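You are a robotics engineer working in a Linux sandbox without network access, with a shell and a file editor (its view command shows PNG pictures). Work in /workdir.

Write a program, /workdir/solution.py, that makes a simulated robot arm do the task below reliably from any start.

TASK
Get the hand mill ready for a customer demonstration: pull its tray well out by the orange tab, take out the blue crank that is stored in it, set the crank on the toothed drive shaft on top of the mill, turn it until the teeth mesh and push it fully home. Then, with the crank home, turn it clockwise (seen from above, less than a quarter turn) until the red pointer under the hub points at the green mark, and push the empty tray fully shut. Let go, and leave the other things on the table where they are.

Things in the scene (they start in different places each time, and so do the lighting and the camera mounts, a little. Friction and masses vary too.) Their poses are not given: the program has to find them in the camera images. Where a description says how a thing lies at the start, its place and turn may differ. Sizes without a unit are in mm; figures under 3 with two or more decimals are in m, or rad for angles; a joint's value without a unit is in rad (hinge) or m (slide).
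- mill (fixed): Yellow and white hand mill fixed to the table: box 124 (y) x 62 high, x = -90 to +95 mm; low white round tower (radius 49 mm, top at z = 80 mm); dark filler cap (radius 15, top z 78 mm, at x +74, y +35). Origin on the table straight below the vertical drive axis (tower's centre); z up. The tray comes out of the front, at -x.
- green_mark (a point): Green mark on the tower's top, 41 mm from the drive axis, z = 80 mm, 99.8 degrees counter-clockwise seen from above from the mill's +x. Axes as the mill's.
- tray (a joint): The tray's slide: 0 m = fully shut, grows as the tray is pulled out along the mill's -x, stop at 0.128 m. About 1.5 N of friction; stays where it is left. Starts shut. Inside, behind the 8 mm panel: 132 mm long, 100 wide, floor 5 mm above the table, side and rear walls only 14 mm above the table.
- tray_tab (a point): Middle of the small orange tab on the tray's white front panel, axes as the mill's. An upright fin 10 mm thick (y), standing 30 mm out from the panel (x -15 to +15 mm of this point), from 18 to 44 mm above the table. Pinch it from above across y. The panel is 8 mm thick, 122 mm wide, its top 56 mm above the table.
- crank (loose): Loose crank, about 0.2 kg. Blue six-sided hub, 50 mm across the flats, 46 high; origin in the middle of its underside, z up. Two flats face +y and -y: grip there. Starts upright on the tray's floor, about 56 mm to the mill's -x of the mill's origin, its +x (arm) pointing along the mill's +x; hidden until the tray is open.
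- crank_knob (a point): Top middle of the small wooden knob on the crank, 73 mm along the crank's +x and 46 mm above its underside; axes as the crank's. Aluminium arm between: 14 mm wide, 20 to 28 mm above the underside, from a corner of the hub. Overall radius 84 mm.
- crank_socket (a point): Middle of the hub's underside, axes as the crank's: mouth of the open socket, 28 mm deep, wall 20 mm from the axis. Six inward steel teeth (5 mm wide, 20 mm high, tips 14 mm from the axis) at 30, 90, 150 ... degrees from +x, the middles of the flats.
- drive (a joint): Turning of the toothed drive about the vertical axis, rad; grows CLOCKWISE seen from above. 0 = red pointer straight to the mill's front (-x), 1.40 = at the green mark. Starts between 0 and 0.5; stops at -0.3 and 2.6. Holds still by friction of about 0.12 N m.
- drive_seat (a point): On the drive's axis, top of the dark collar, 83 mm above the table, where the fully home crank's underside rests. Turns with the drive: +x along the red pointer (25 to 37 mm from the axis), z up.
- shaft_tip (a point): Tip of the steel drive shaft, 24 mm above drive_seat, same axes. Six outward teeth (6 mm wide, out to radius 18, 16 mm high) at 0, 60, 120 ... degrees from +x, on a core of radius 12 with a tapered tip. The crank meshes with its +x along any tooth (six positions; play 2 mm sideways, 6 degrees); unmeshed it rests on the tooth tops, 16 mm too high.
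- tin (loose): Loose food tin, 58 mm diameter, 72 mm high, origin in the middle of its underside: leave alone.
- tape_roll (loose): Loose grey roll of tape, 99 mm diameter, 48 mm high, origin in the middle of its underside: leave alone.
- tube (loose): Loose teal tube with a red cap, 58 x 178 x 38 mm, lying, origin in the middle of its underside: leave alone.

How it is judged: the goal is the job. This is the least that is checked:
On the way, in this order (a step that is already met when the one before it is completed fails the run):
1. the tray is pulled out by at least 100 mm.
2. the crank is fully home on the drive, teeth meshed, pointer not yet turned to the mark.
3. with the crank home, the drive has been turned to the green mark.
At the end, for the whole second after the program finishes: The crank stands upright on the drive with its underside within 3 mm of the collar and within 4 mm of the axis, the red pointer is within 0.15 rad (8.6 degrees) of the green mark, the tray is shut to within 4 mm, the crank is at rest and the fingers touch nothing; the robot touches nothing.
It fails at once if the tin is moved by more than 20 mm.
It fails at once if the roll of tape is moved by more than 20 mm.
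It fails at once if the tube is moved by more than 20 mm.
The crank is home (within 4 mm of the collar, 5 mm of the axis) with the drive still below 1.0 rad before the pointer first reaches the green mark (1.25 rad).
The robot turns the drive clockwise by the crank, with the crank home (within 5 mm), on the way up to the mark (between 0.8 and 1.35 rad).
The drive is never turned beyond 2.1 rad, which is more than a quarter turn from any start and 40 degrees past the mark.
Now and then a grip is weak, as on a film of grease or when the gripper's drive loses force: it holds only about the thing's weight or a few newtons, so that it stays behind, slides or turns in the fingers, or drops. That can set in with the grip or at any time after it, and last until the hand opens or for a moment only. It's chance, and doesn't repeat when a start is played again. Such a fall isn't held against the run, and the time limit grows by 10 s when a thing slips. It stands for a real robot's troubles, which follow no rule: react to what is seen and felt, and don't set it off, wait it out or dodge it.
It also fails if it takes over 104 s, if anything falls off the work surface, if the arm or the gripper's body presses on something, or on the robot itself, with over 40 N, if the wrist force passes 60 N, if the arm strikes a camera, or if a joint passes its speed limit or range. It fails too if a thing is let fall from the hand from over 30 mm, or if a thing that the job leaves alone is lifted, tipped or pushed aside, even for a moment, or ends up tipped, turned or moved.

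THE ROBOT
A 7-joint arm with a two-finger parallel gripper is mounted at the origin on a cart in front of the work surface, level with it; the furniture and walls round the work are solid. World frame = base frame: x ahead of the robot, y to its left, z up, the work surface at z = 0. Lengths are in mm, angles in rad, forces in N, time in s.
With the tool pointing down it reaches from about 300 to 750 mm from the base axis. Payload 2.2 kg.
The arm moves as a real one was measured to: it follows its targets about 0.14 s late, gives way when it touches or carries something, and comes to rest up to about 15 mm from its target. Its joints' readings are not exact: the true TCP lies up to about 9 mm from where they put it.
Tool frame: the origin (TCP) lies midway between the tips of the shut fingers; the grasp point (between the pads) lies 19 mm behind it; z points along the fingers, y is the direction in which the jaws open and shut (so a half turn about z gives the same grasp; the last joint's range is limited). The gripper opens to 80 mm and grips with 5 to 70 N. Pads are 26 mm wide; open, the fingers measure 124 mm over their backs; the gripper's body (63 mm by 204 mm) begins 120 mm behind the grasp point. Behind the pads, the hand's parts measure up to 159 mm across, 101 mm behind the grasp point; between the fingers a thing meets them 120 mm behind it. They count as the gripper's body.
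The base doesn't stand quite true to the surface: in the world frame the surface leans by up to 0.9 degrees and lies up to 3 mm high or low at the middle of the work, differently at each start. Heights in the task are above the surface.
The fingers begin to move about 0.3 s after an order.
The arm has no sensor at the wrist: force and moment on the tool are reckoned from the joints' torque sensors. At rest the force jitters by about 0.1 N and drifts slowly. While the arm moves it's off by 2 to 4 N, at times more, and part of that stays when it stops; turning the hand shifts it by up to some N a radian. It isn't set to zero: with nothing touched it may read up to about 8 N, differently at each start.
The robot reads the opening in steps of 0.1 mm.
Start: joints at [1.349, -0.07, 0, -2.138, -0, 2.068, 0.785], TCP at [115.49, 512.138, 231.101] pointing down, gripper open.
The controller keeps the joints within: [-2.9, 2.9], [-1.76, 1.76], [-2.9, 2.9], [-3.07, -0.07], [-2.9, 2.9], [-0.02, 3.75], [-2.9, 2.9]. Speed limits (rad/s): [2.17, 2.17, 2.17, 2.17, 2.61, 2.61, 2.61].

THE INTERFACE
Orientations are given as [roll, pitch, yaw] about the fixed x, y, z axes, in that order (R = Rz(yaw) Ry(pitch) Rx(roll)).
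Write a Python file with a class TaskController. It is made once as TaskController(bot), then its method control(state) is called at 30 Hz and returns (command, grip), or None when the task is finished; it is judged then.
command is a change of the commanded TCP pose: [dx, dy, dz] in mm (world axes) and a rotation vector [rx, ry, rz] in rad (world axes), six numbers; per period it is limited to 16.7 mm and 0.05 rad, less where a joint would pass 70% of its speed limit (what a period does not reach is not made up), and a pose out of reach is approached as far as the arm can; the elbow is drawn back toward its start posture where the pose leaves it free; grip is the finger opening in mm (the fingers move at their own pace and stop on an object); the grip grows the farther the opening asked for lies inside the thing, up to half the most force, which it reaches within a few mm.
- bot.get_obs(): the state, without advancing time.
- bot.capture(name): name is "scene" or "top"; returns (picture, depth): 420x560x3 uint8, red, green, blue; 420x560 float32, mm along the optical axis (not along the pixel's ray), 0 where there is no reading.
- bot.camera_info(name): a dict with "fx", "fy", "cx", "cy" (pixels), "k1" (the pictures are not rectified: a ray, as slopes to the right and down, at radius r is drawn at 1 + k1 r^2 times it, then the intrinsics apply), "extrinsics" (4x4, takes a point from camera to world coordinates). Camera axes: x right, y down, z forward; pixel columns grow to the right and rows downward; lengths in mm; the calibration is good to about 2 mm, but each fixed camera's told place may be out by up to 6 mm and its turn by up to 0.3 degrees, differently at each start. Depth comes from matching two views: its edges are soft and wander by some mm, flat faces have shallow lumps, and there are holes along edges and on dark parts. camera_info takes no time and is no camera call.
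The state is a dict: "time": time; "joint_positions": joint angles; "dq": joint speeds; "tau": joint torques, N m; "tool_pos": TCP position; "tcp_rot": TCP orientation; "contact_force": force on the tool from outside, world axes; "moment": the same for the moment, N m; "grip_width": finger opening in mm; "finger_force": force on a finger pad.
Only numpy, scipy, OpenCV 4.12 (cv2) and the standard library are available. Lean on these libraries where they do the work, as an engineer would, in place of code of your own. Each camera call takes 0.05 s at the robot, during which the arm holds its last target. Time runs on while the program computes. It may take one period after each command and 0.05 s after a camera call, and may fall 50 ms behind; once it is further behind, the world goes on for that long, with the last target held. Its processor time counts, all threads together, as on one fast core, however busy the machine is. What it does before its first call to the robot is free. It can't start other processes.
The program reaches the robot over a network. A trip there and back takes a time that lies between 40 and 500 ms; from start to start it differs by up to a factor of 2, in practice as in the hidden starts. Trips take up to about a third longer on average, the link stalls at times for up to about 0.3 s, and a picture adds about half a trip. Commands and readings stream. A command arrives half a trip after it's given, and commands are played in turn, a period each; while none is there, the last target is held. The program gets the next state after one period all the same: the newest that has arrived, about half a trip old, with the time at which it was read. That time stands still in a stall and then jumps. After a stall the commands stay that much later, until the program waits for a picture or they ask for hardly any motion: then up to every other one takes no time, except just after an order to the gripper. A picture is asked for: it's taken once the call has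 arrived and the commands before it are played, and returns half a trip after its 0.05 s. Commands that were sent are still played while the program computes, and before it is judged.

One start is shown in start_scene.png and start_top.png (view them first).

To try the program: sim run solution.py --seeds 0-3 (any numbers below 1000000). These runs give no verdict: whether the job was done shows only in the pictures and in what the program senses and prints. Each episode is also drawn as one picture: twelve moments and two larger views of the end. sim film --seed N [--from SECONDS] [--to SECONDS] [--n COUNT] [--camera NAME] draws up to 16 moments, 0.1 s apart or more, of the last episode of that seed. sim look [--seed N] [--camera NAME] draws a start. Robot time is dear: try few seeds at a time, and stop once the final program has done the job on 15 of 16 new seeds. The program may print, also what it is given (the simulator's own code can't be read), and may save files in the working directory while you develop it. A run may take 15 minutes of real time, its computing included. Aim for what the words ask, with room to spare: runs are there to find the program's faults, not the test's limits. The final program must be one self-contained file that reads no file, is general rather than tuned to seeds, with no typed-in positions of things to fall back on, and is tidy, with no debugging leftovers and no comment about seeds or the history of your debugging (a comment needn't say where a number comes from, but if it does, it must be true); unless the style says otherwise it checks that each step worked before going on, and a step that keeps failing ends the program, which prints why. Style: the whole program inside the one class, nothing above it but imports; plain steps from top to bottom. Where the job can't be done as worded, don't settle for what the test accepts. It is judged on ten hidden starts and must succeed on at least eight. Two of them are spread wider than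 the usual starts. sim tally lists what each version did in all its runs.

View /workdir/start_scene.png

View /workdir/start_top.png

```bash
cd /workdir; ls -la; sim --help; sim run --help; sim look --help; sim film --help; nproc; python3 -V; pip list 2>/dev/null
```

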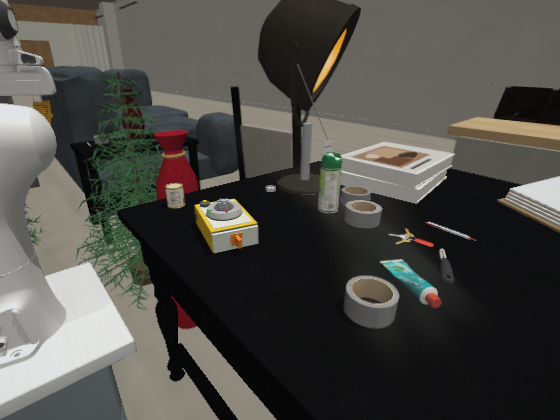

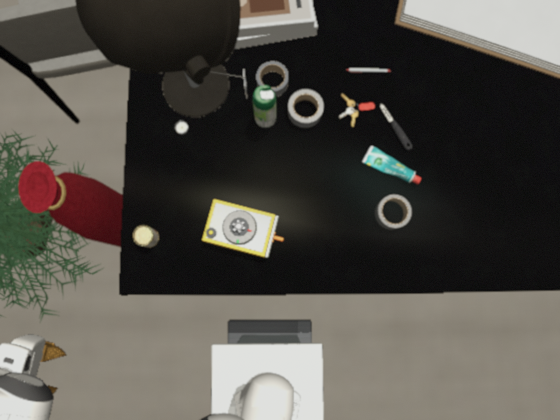

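```text
total 584
drwxr-xr-x  3 agent agent   4096 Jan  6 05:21 .
drwxr-xr-x 23 root  root    4096 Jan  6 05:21 ..
drwxr-xr-x  2 agent agent   4096 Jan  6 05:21 pics
-rw-r--r--  1 agent agent 282774 Jan  1  1970 start_scene.png
-rw-r--r--  1 agent agent 296086 Jan  1  1970 start_top.png
usage: sim [-h] {run,look,film,tally} ...

positional arguments:
  {run,look,film,tally}

options:
  -h, --help            show this help message and exit
usage: sim run [-h] [--seeds SEEDS] [--film] program

positional arguments:
  program

options:
  -h, --help     show this help message and exit
  --seeds SEEDS
  --film
usage: sim look [-h] [--seed SEED] [--camera CAMERA]

options:
  -h, --help       show this help message and exit
  --seed SEED
  --camera CAMERA
usage: sim film [-h] [--seed SEED] [--from START] [--to STOP] [--n N]
                [--camera CAMERA]

options:
  -h, --help       show this help message and exit
  --seed SEED
  --from START
  --to STOP
  --n N
  --camera CAMERA
4
Python 3.13.15
```

```bash
cd /workdir; mkdir -p data; cat > cap.py <<'E'
import numpy as np, pickle, time, os
class TaskController:
    def __init__(s,bot):
        s.bot=bot
    def control(s,st):
        b=s.bot; d={'st':st}
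        for n in('top','scene'):
            d[n+'_info']=b.camera_info(n); d[n]=[]
            for k in range(3):
                d[n].append(b.capture(n)); print(n,b.get_obs()['time'])
        k=len([f for f in os.listdir('data') if f.startswith('s')])
        fn='data/s%d_%d.pkl'%(k,os.getpid()); pickle.dump(d,open(fn,'wb'));print(fn)
        print(st, d['top_info'],d['scene_info'])
        return None
E
time sim run cap.py --seeds 0-1; ls data pics; python3 -c "import matplotlib"
```

```text
seed 0: ran (4.65 s)
  peaks (forces smoothed over 0.04 s; joint_speed as a share of its limit): {'wrist_N': 0.03, 'joint_speed': 0.0}
  printed:
    top 0.3667
    top 0.8833
    top 1.4583
    scene 2.05
    scene 2.6167
    scene 3.1583
    data/s1_863.pkl
    {'time': 0.0, 'joint_positions': array([ 1.34899519e+00, -6.95785484e-02, -1.27659443e-03, -2.13752527e+00,
           -5.60794592e-08,  2.06789147e+00,  7.85009244e-01]), 'dq': array([-2.67040067e-03, -8.10503676e-04, -2.26641406e-03,  3.14416646e-05,
            1.19897327e-03,  3.99233737e-03,  3.48308803e-04]), 'tau': array([  0.85008124, -28.79492383,   0.88181753,  22.80324912,
             0.85216869,   2.16014253,  -0.09248935]), 'tool_pos': array([116.17521961, 512.16425127, 231.04072175]), 'tcp_rot': array([-3.14150395e+00,  5.53080728e-05,  1.34771247e+00]), 'contact_force': array([ 1.58864783,  0.99788654, -1.54033831]), 'moment': array([ 0.13390127, -0.33975514, -0.08212676]), 'finger_force': 0.0, 'grip_width': 80.497} {'fx': 476.2658781035139, 'fy': 476.2658781035139, 'cx': 272.65970944730736, 'cy': 205.4895809636419, 'k1': -0.08516819448554465, 'extrinsics': array([[ 2.59343512e-03, -9.84207845e-01,  1.76997715e-01,
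             3.31861072e+02],
           [-9.99978611e-01, -1.48970136e-03,  6.36846575e-03,
            -3.04363936e+01],
           [-6.00422022e-03, -1.77010446e-01, -9.84190658e-01,
             1.38661160e+03],
           [ 0.00000000e+00,  0.00000000e+00,  0.00000000e+00,
             1.00000000e+00]])} {'fx': 324.2010121833267, 'fy': 324.2010121833267, 'cx': 275.13289809443665, 'cy': 210.50095748468334, 'k1': -0.018845710850968887, 'extrinsics': array([[ 7.92097408e-01, -2.73705604e-01,  5.45588616e-01,
             7.76540522e+01],
           [-6.09374543e-01, -3.02933273e-01,  7.32730577e-01,
            -6.72030058e+02],
           [-3.52755197e-02, -9.12861805e-01, -4.06741887e-01,
             4.36548689e+02],
           [ 0.00000000e+00,  0.00000000e+00,  0.00000000e+00,
             1.00000000e+00]])}
seed 1: ran (3.53 s)
  peaks (forces smoothed over 0.04 s; joint_speed as a share of its limit): {'wrist_N': 0.03, 'joint_speed': 0.0}
  printed:
    top 0.25
    top 0.6417
    top 1.0167
    scene 1.3917
    scene 1.775
    scene 2.1333
    data/s0_864.pkl
    {'time': 0.0, 'joint_positions': array([ 1.34900103e+00, -6.95762471e-02, -1.27869564e-03, -2.13753283e+00,
            1.63674160e-06,  2.06790777e+00,  7.84997541e-01]), 'dq': array([-0.00225945,  0.00034112,  0.00289128,  0.00216243,  0.00120998,
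            0.00177729,  0.00114881]), 'tau': array([ -0.07869758, -27.79034576,  -0.03553386,  23.53734507,
             0.55183852,   2.81277116,  -0.08123339]), 'tool_pos': array([116.17326927, 512.16639589, 231.03743351]), 'tcp_rot': array([-3.14150232e+00,  4.88638231e-05,  1.34772711e+00]), 'contact_force': array([-0.41927989, -2.4168539 , -0.43673879]), 'moment': array([-0.09217262,  0.02104683, -0.06511608]), 'finger_force': 0.0, 'grip_width': 80.497} {'fx': 476.2658781035139, 'fy': 476.2658781035139, 'cx': 272.65970944730736, 'cy': 205.4895809636419, 'k1': -0.08516819448554465, 'extrinsics': array([[-1.90416778e-02, -9.89861695e-01,  1.40752405e-01,
             3.48423926e+02],
           [-9.99806879e-01,  1.81675373e-02, -7.49295309e-03,
            -2.84168936e+01],
           [ 4.85986267e-03, -1.40867901e-01, -9.90016473e-01,
             1.38181503e+03],
           [ 0.00000000e+00,  0.00000000e+00,  0.00000000e+00,
             1.00000000e+00]])} {'fx': 324.2010121833267, 'fy': 324.2010121833267, 'cx': 275.13289809443665, 'cy': 210.50095748468334, 'k1': -0.018845710850968887, 'extrinsics': array([[ 7.90884101e-01, -2.66768924e-01,  5.50760093e-01,
             9.92355520e+01],
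           [-6.11838809e-01, -3.26346072e-01,  7.20521695e-01,
            -6.49614057e+02],
           [-1.24744046e-02, -9.06825552e-01, -4.21321500e-01,
             4.47755828e+02],
           [ 0.00000000e+00,  0.00000000e+00,  0.00000000e+00,
             1.00000000e+00]])}
2 run
data:
s0_864.pkl
s1_863.pkl

pics:

real	0m7.372s
user	0m0.024s
sys	0m0.012s
Traceback (most recent call last):
  File "<string>", line 1, in <module>
    import matplotlib
ModuleNotFoundError: No module named 'matplotlib'
```

```bash
cd /workdir; sed -i 's/range(3)/range(2)/; /print(st, d/d; s/; print(n,b.get_obs().*$//' cap.py; mv data/s1_863.pkl data/seed0.pkl; mv data/s0_864.pkl data/seed1.pkl; sim run cap.py --seeds 2-11 | tee log; python3 - <<'E'
import re,os
t=open('log').read()
for s,f in re.findall(r'seed (\d+):.*?(data/\S+)',t,re.S): os.rename(f,f'data/seed{s}.pkl')
import pickle,cv2,numpy as np
for n in('top','scene'):
    ims=[pickle.load(open(f'data/seed{s}.pkl','rb'))[n][0][0] for s in range(12)]
    cv2.imwrite(f'm_{n}.png',np.vstack([np.hstack(ims[i*3:i*3+3]) for i in range(4)])[...,::-1])
E
ls pics
```

View /workdir/m_top.png

View /workdir/m_scene.png

```text
seed 2: ran (3.59 s)
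  peaks (forces smoothed over 0.04 s; joint_speed as a share of its limit): {'wrist_N': 0.04, 'joint_speed': 0.0}
  printed:
    data/s3_910.pkl
seed 3: ran (3.03 s)
  peaks (forces smoothed over 0.04 s; joint_speed as a share of its limit): {'wrist_N': 0.02, 'joint_speed': 0.0}
  printed:
    data/s2_911.pkl
seed 4: ran (4.07 s)
  peaks (forces smoothed over 0.04 s; joint_speed as a share of its limit): {'wrist_N': 0.03, 'joint_speed': 0.0}
  printed:
    data/s5_915.pkl
seed 5: ran (3.28 s)
  peaks (forces smoothed over 0.04 s; joint_speed as a share of its limit): {'wrist_N': 0.03, 'joint_speed': 0.0}
  printed:
    data/s4_914.pkl
seed 6: ran (3.48 s)
  peaks (forces smoothed over 0.04 s; joint_speed as a share of its limit): {'wrist_N': 0.03, 'joint_speed': 0.0}
  printed:
    data/s6_942.pkl
seed 7: ran (3.73 s)
  peaks (forces smoothed over 0.04 s; joint_speed as a share of its limit): {'wrist_N': 0.03, 'joint_speed': 0.0}
  printed:
    data/s8_945.pkl
seed 8: ran (3.68 s)
  peaks (forces smoothed over 0.04 s; joint_speed as a share of its limit): {'wrist_N': 0.03, 'joint_speed': 0.0}
  printed:
    data/s9_948.pkl
seed 9: ran (3.35 s)
  peaks (forces smoothed over 0.04 s; joint_speed as a share of its limit): {'wrist_N': 0.02, 'joint_speed': 0.0}
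  printed:
    data/s7_951.pkl
seed 10: ran (4.03 s)
  peaks (forces smoothed over 0.04 s; joint_speed as a share of its limit): {'wrist_N': 0.04, 'joint_speed': 0.0}
  printed:
    data/s10_974.pkl
seed 11: ran (3.68 s)
  peaks (forces smoothed over 0.04 s; joint_speed as a share of its limit): {'wrist_N': 0.03, 'joint_speed': 0.0}
  printed:
    data/s11_977.pkl
10 run
```

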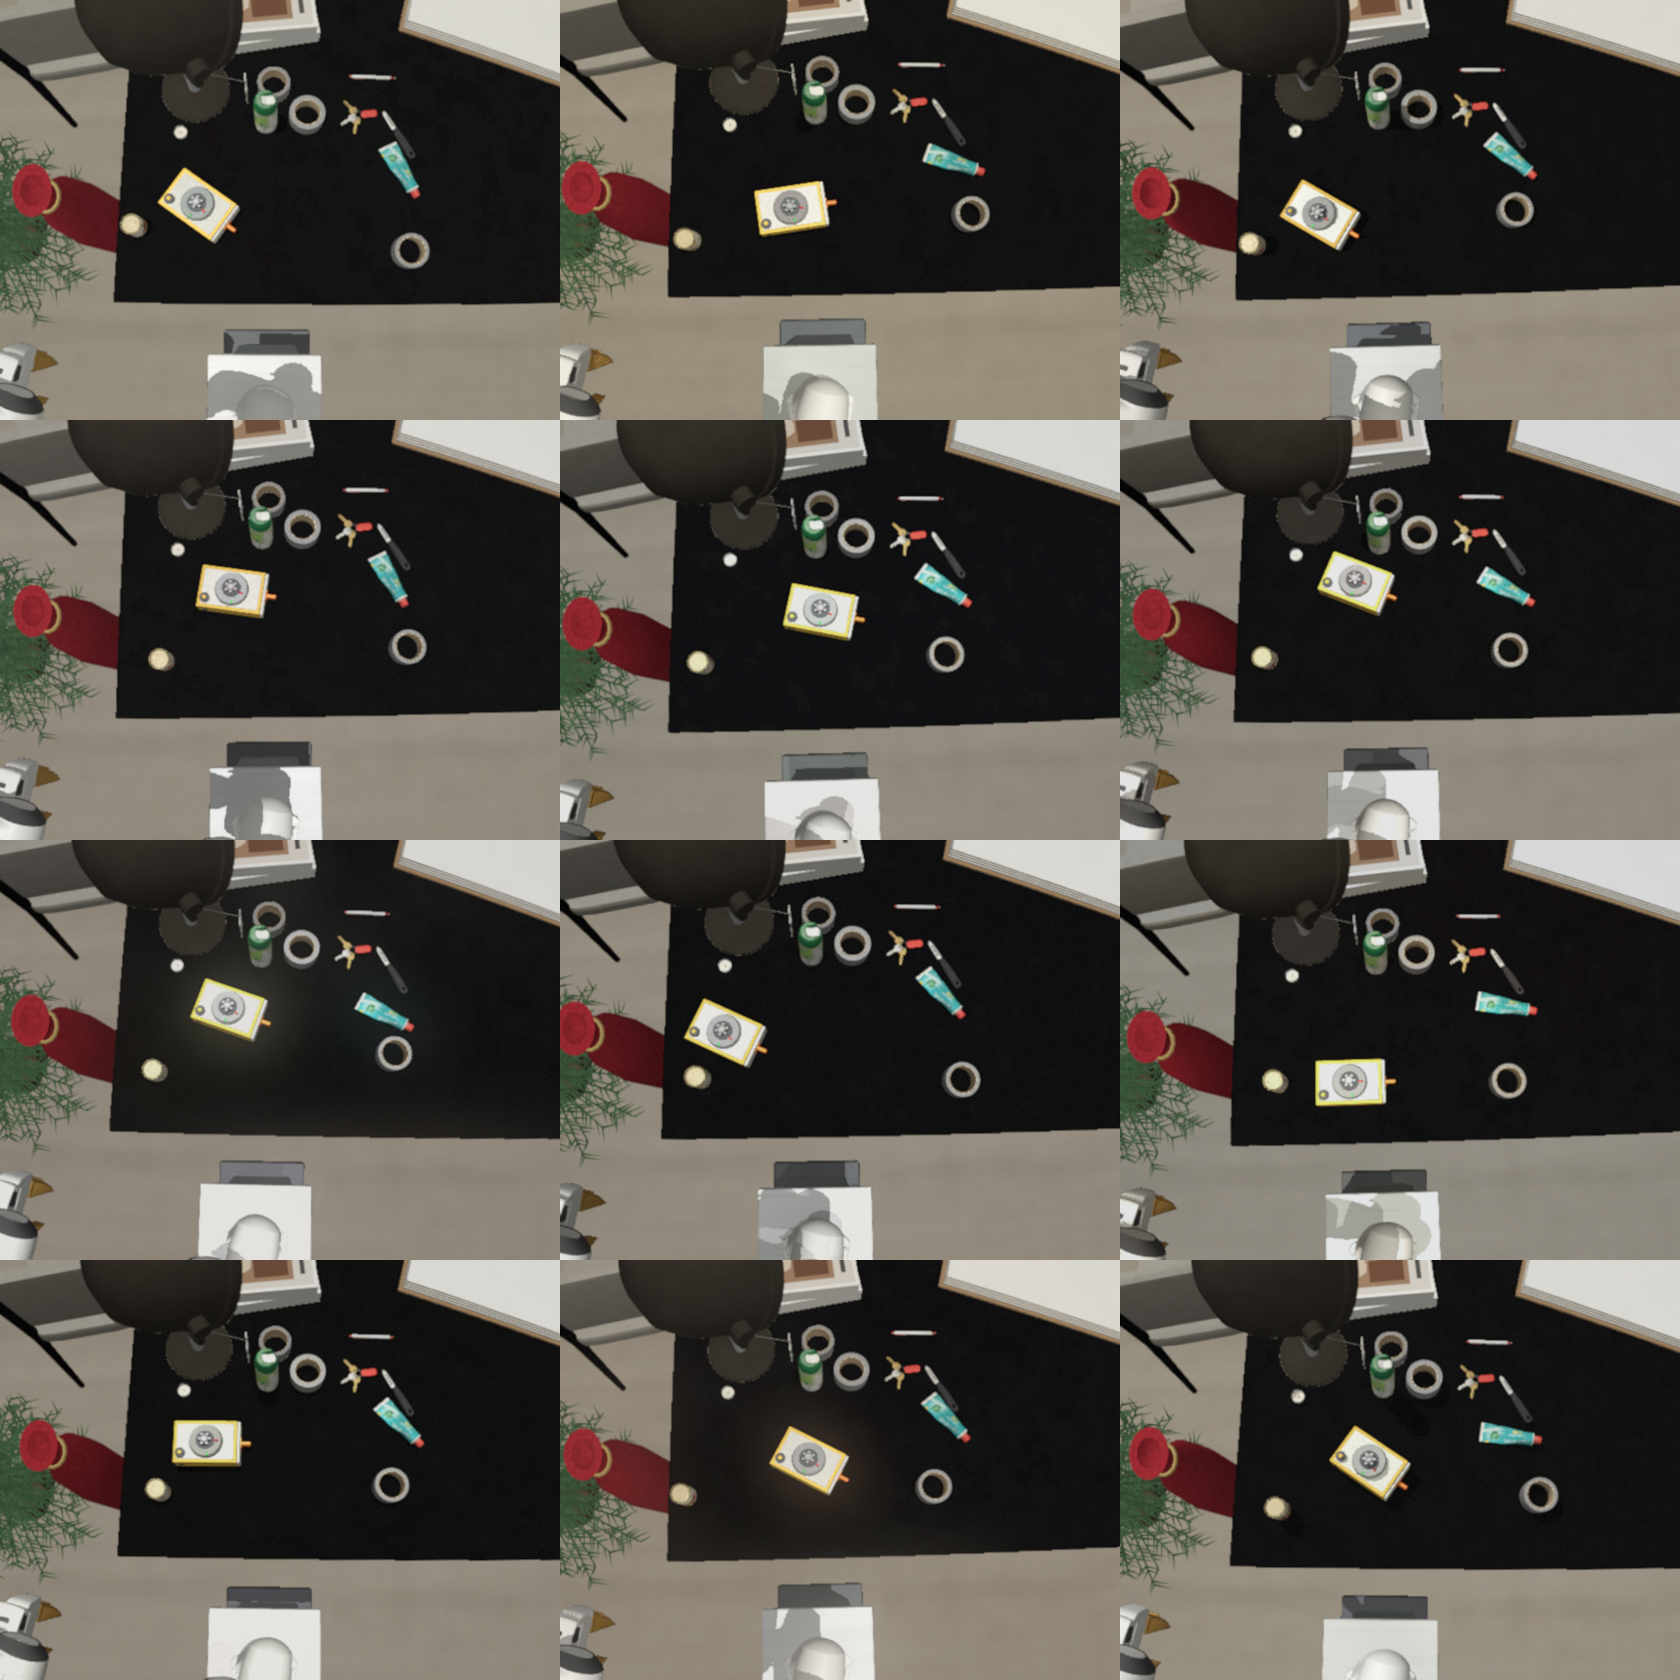

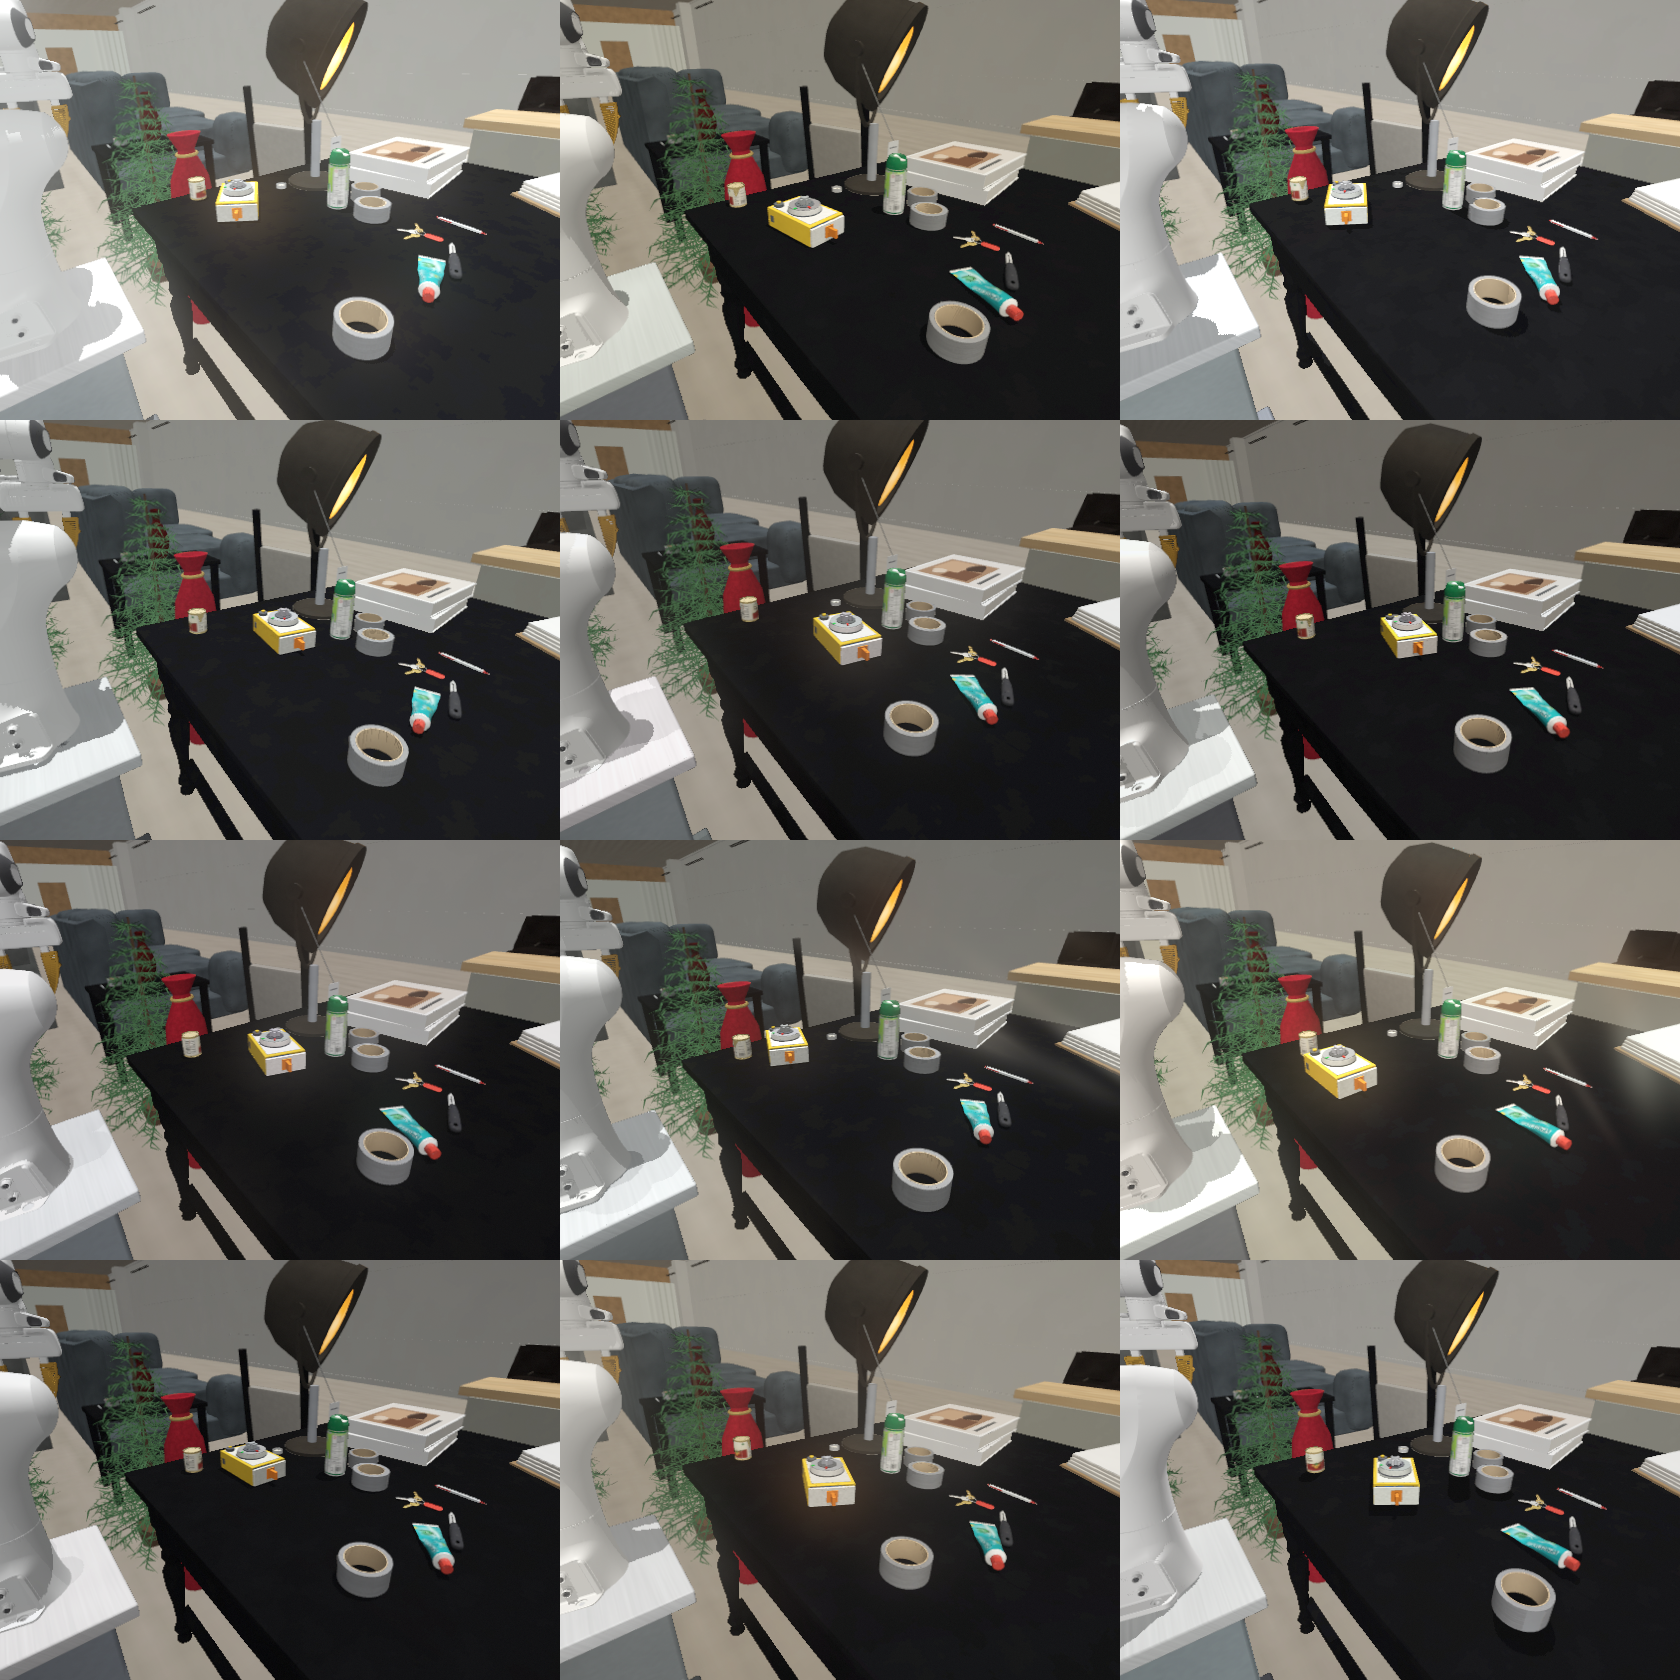

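```bash
cd /workdir; cat > u.py <<'E'
import pickle,cv2,numpy as np
def load(s): return pickle.load(open(f'data/seed{s}.pkl','rb'))
def cloud(dep,I):
    v,u=np.mgrid[:420,:560]
    x=(u-I['cx'])/I['fx'];y=(v-I['cy'])/I['fy'];a,b=x.copy(),y.copy()
    for _ in range(6):
        f=1+I['k1']*(a*a+b*b);a,b=x/f,y/f
    P=np.dstack([a*dep,b*dep,dep]);T=I['extrinsics']
    return P@T[:3,:3].T+T[:3,3]
def proj(P,I):
    T=I['extrinsics'];c=(np.asarray(P,float)-T[:3,3])@T[:3,:3]
    s=c[...,:2]/c[...,2:];s=s*(1+I['k1']*(s**2).sum(-1,keepdims=True))
    return s*[I['fx'],I['fy']]+[I['cx'],I['cy']]
E
python3 - <<'E'
from u import *
rows=[]
for s in (0,1,5,10):
    d=load(s);row=[]
    for n in('top','scene'):
        im,dep=d[n][0];P=cloud(dep,d[n+'_info'])
        h=cv2.cvtColor(im,cv2.COLOR_RGB2HSV)
        m=(h[...,0]>15)&(h[...,0]<35)&(h[...,1]>120)&(h[...,2]>150)&(P[...,2]<90)&(P[...,2]>0)&(P[...,0]>300)&(P[...,0]<700)&(dep>0)
        v,u=np.nonzero(m);c=int(np.median(v)),int(np.median(u))
        sl=np.s_[c[0]-50:c[0]+50,c[1]-50:c[1]+50]
        row.append(cv2.resize(im[sl][...,::-1],None,fx=5,fy=5,interpolation=cv2.INTER_CUBIC))
        z=cv2.applyColorMap(np.clip((P[sl][...,2]+20)*2,0,255).astype('u1'),cv2.COLORMAP_TURBO);z[dep[sl]==0]=0
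        row.append(cv2.resize(z,None,fx=5,fy=5,interpolation=0))
    rows.append(np.hstack(row))
cv2.imwrite('z.png',np.vstack(rows))
E
```

View /workdir/z.png

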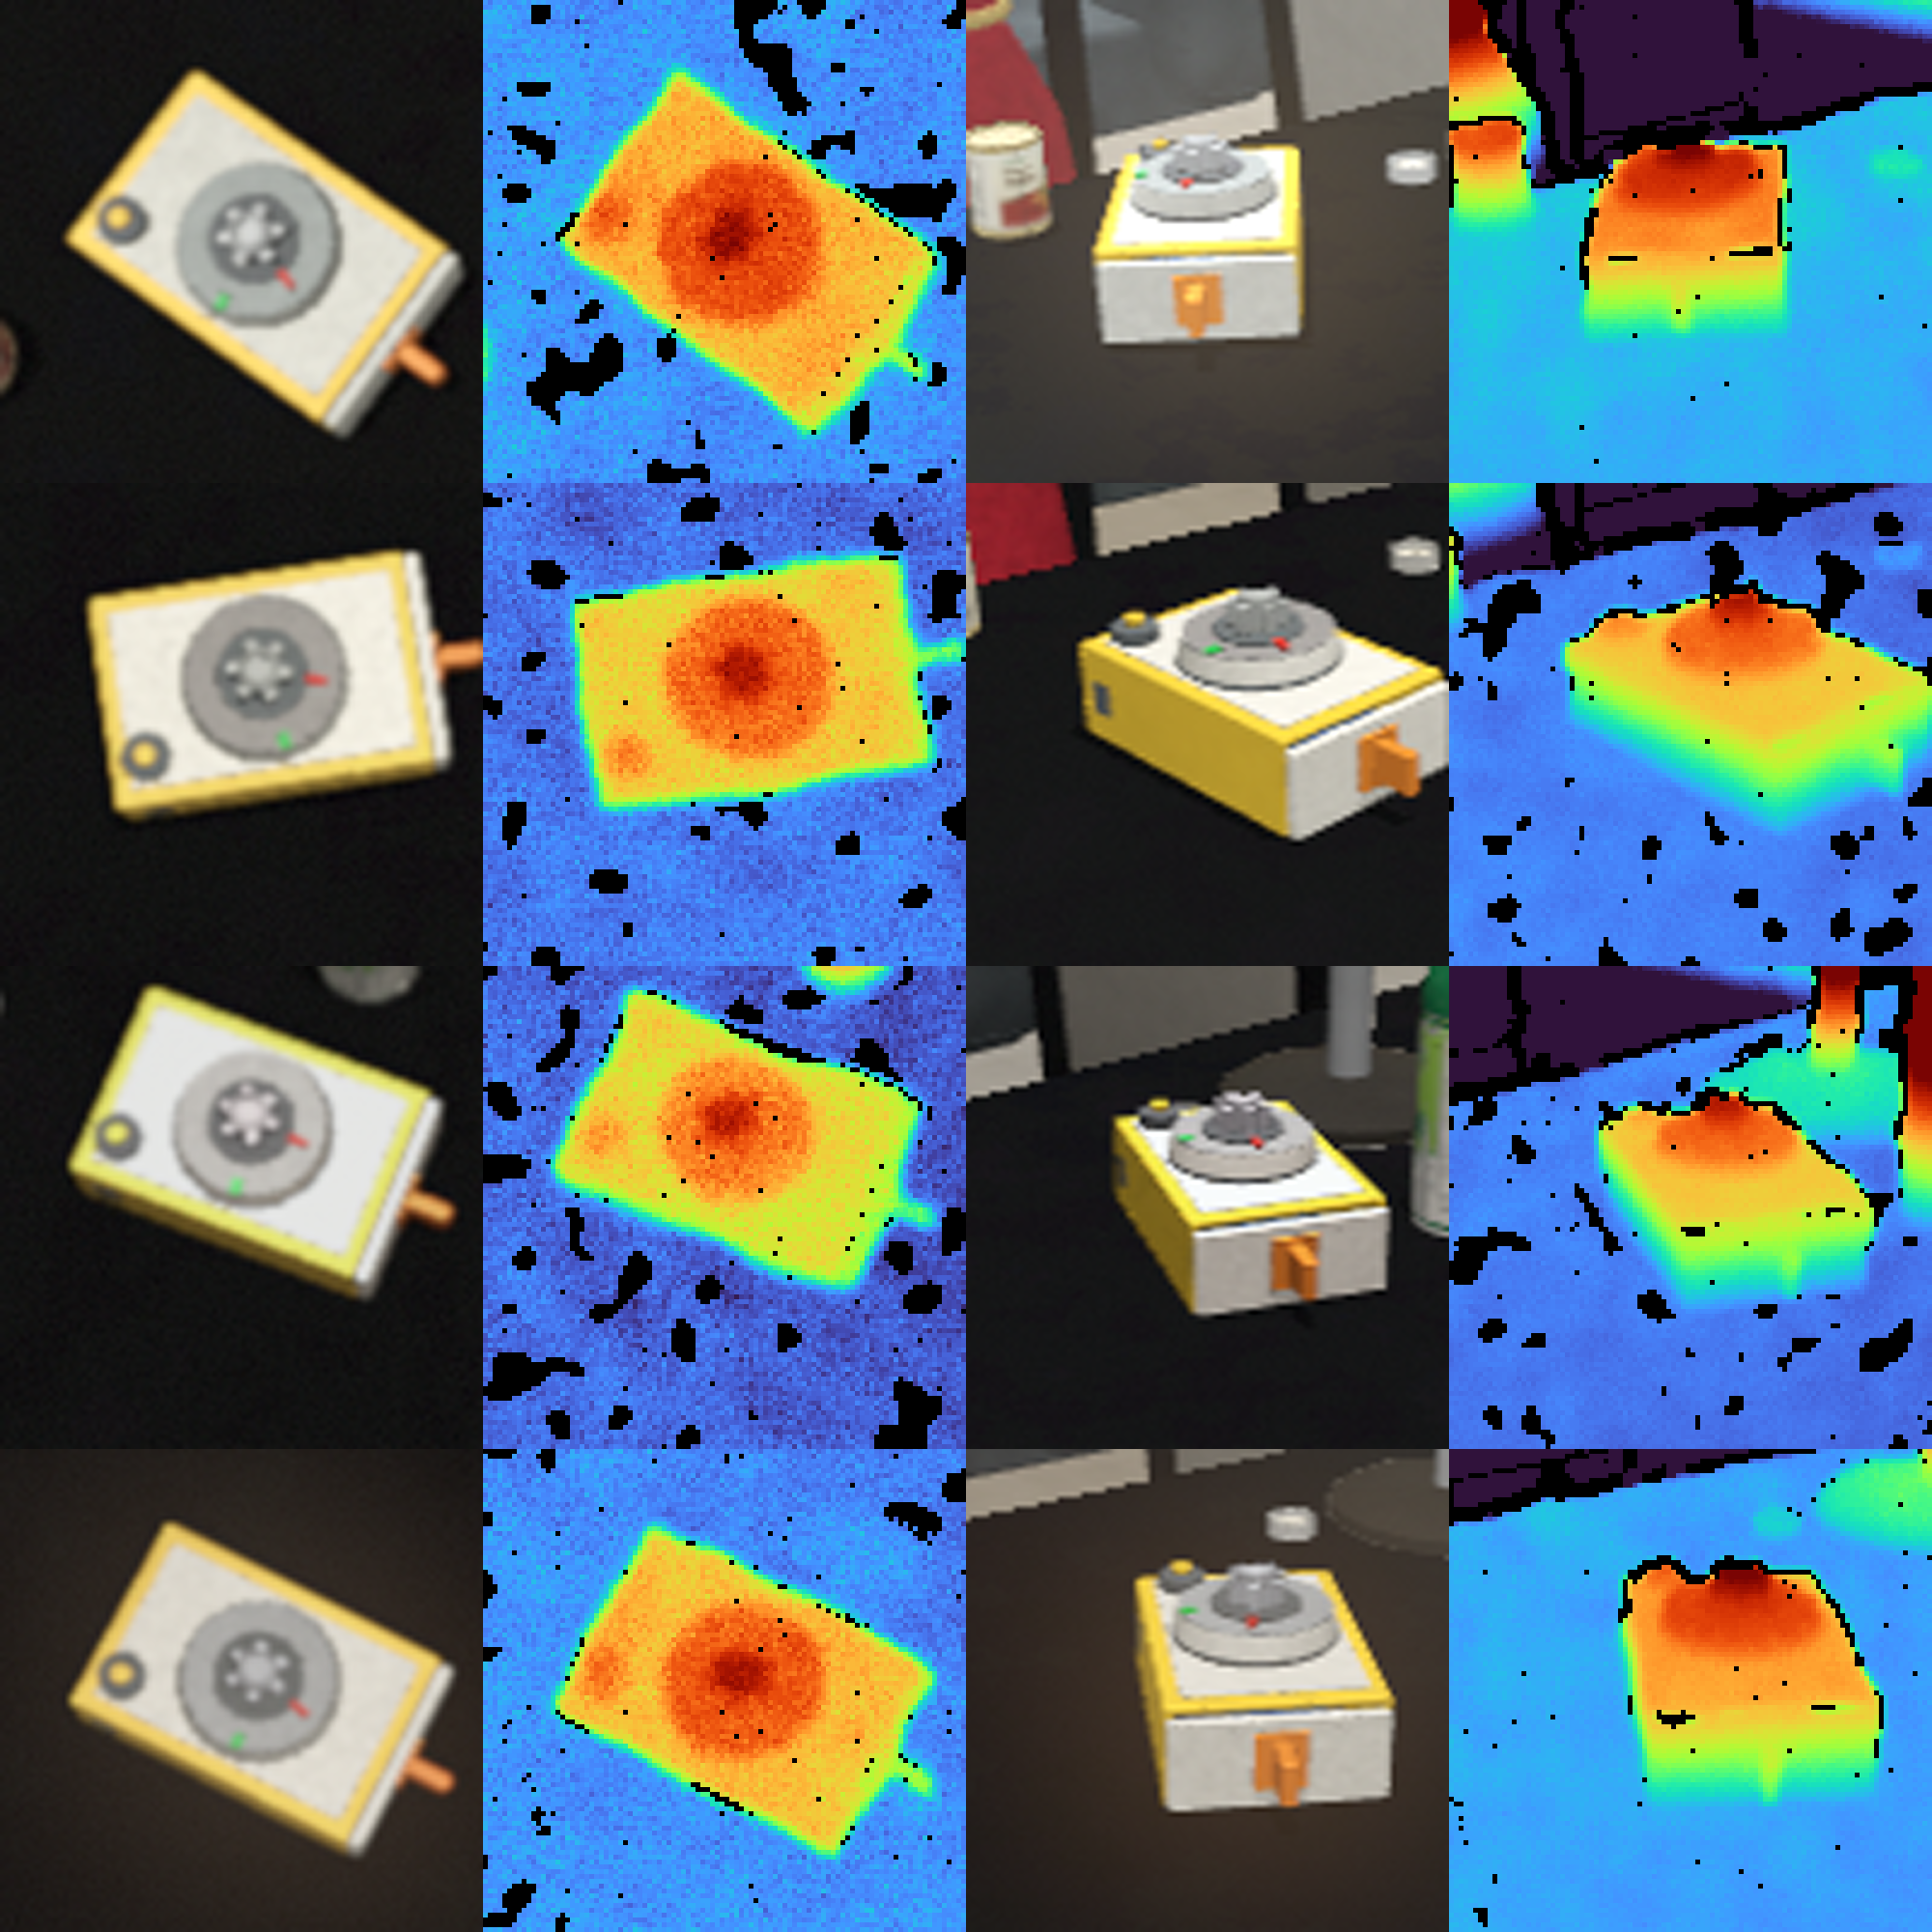

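```bash
cd /workdir; cat > t1.py <<'E'
from u import *
from scipy import ndimage as ni, optimize as op
def rect(im,I,c,yaw,z,half=150,res=1.0):
    g=np.arange(-half,half+.01,res);X,Y=np.meshgrid(g,-g)
    P=np.dstack([c[0]+X*np.cos(yaw)-Y*np.sin(yaw),c[1]+X*np.sin(yaw)+Y*np.cos(yaw),np.full_like(X,z)])
    uv=proj(P,I).astype('f4');return cv2.remap(im,uv[...,0],uv[...,1],cv2.INTER_CUBIC)
if __name__=='__main__':
  acc=[];acc2=[]
  for s in range(12):
    d=load(s);I=d['top_info'];im,dep=d['top'][0];P=cloud(dep,I)
    h=cv2.cvtColor(im,cv2.COLOR_RGB2HSV)
    m=(h[...,0]>17)&(h[...,0]<40)&(h[...,1]>80)&(h[...,2]>130)&(P[...,2]<90)&(P[...,2]>40)&(dep>0)
    n,l,st,_=cv2.connectedComponentsWithStats(m.astype('u1'));k=1+st[1:,4].argmax()
    (cx,cy),(w,hh),a=cv2.minAreaRect(P[l==k][:,:2].astype('f4'));a=np.radians(a+(90 if w<hh else 0))%np.pi
    f=im.astype('f4');Yl=(f[...,0]+f[...,1])/2-f[...,2]
    def ring(x0,x1,y):
        t=np.linspace(-.9,.9,30)
        return np.vstack([np.c_[t*80,t*0+y],np.c_[t*80,t*0-y],np.c_[t*0+x0,t*50],np.c_[t*0+x1,t*50]])
    def W(p,q,z=62):
        c,s_=np.cos(p[2]/100),np.sin(p[2]/100);return np.c_[q@[[c,s_],[-s_,c]]+p[:2],np.full(len(q),z)]
    def S(A,p,q):
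        uv=proj(W(p,q),I);return ni.map_coordinates(A,uv.T[::-1],order=1)
    B=cv2.GaussianBlur(f[...,2],(0,0),.6)
    def cost(p):
        x,y=p[3:]
        return -(S(B,p,ring(-x+2.5+3,x+2.5-3,y-3))-S(B,p,ring(-x+2.5-3,x+2.5+3,y+3))).mean()
    r=op.minimize(cost,[cx-2.5*np.cos(a),cy-2.5*np.sin(a),a*100,83,53],method='Powell');p=r.x
    tb=(dep>0)&(np.hypot(P[...,0]-p[0],P[...,1]-p[1])<170)&(P[...,2]<25)&(P[...,2]>-30)
    print(s,np.round([cx,cy,w,hh],1),p.round(1),np.degrees(p[2]/100).round(1),round(r.fun),np.median(P[tb][:,2]).round(1),np.median(P[l==k][:,2]).round(1))
    acc.append(rect(im,I,p,p[2]/100,62,140,.333));acc2.append(rect(im,I,p,p[2]/100,80,140,.333))
  cv2.imwrite('z.png',np.hstack([np.mean(acc,0),np.mean(acc2,0)])[...,::-1])
  A=np.mean(acc2,0)
  d=load(0)
  H=np.zeros((140,160))-50
  for n in('top','scene'):
    dep=d[n][0][1];P=cloud(dep,d[n+'_info'])[dep>0]
    i=(139-(P[:,0]+200)//10).astype(int);j=(159-(P[:,1]+800)//10).astype(int);k=(i>=0)&(i<140)&(j>=0)&(j<160)
    np.maximum.at(H,(i[k],j[k]),P[k,2])
    if n=='scene':
        for z in range(100,900,50):
            Q=P[(P[:,2]>z)&(P[:,2]<z+50)&(P[:,0]>300)&(P[:,0]<1000)&(abs(P[:,1])<480)]
            if len(Q):print(z,Q[Q[:,0].argmin()].round(),len(Q))
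  z=cv2.resize(cv2.applyColorMap(np.clip((H+50)/3,0,255).astype('u1'),cv2.COLORMAP_TURBO),None,fx=6,fy=6,interpolation=0)
  for k in range(0,160,10): cv2.line(z,(k*6,0),(k*6,840),(90,90,90));cv2.line(z,(0,k*6),(960,k*6),(90,90,90))
  cv2.imwrite('h.png',z)
E
python3 t1.py
```

View /workdir/z.png

View /workdir/h.png

```text
0 [578.7 196.1 193.2 127.2] [576.7 192.7  96.   84.4  53.5] 55.0 -61 4.5 62.6
1 [534.2  84.1 128.5 188.4] [534.   80.2 170.7  83.6  53.1] 97.8 -73 -1.7 57.3
2 [540.9 184.2 191.3 126.9] [538.3 179.9 102.2  84.9  54. ] 58.5 -85 1.8 59.2
3 [661.5  88.  188.2 134. ] [658.9  84.7 141.7  84.1  53.7] 81.2 -75 2.3 61.6
4 [621.1  -5.7 184.3 123.4] [620.3  -8.8 134.7  83.4  53.2] 77.2 -76 -8.8 51.1
5 [699.3  75.  188.  126.9] [696.4  70.2 117.4  83.9  53.5] 67.2 -70 -5.3 53.6
6 [659.3  93.5 190.1 130.3] [656.8  90.  125.1  84.1  53.6] 71.7 -66 9.4 65.8
7 [594.1 253.3 196.3 127.8] [591.9 249.7 113.   85.   53.7] 64.7 -78 12.7 69.1
8 [463.7  84.4 128.2 186.1] [463.7  80.3 157.5  83.3  53.5] 90.2 -72 2.7 60.8
9 [634.4 181.7 186.9 129.2] [633.1 178.6 157.8  83.5  53.6] 90.4 -75 2.5 61.1
10 [577.8  18.3 189.5 130. ] [576.3  15.1 106.9  83.7  53.2] 61.3 -63 3.5 61.7
11 [584.9  38.9 188.6 127.3] [580.8  35.8  97.5  83.6  53.6] 55.9 -78 -3.6 55.5
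100 [557. 177. 106.] 454
150 [796. -25. 154.] 507
200 [841.  42. 210.] 220
250 [822. 158. 299.] 121
300 [797. 139. 345.] 241
350 [782. 131. 399.] 578
400 [768. 119. 439.] 1056
450 [747. 124. 487.] 1416
500 [750. 115. 502.] 1536
550 [779. 239. 550.] 1561
600 [803. 232. 602.] 413
[ WARN:0@2.449] global loadsave.cpp:1063 imwrite_ Unsupported depth image for selected encoder is fallbacked to CV_8U.
```

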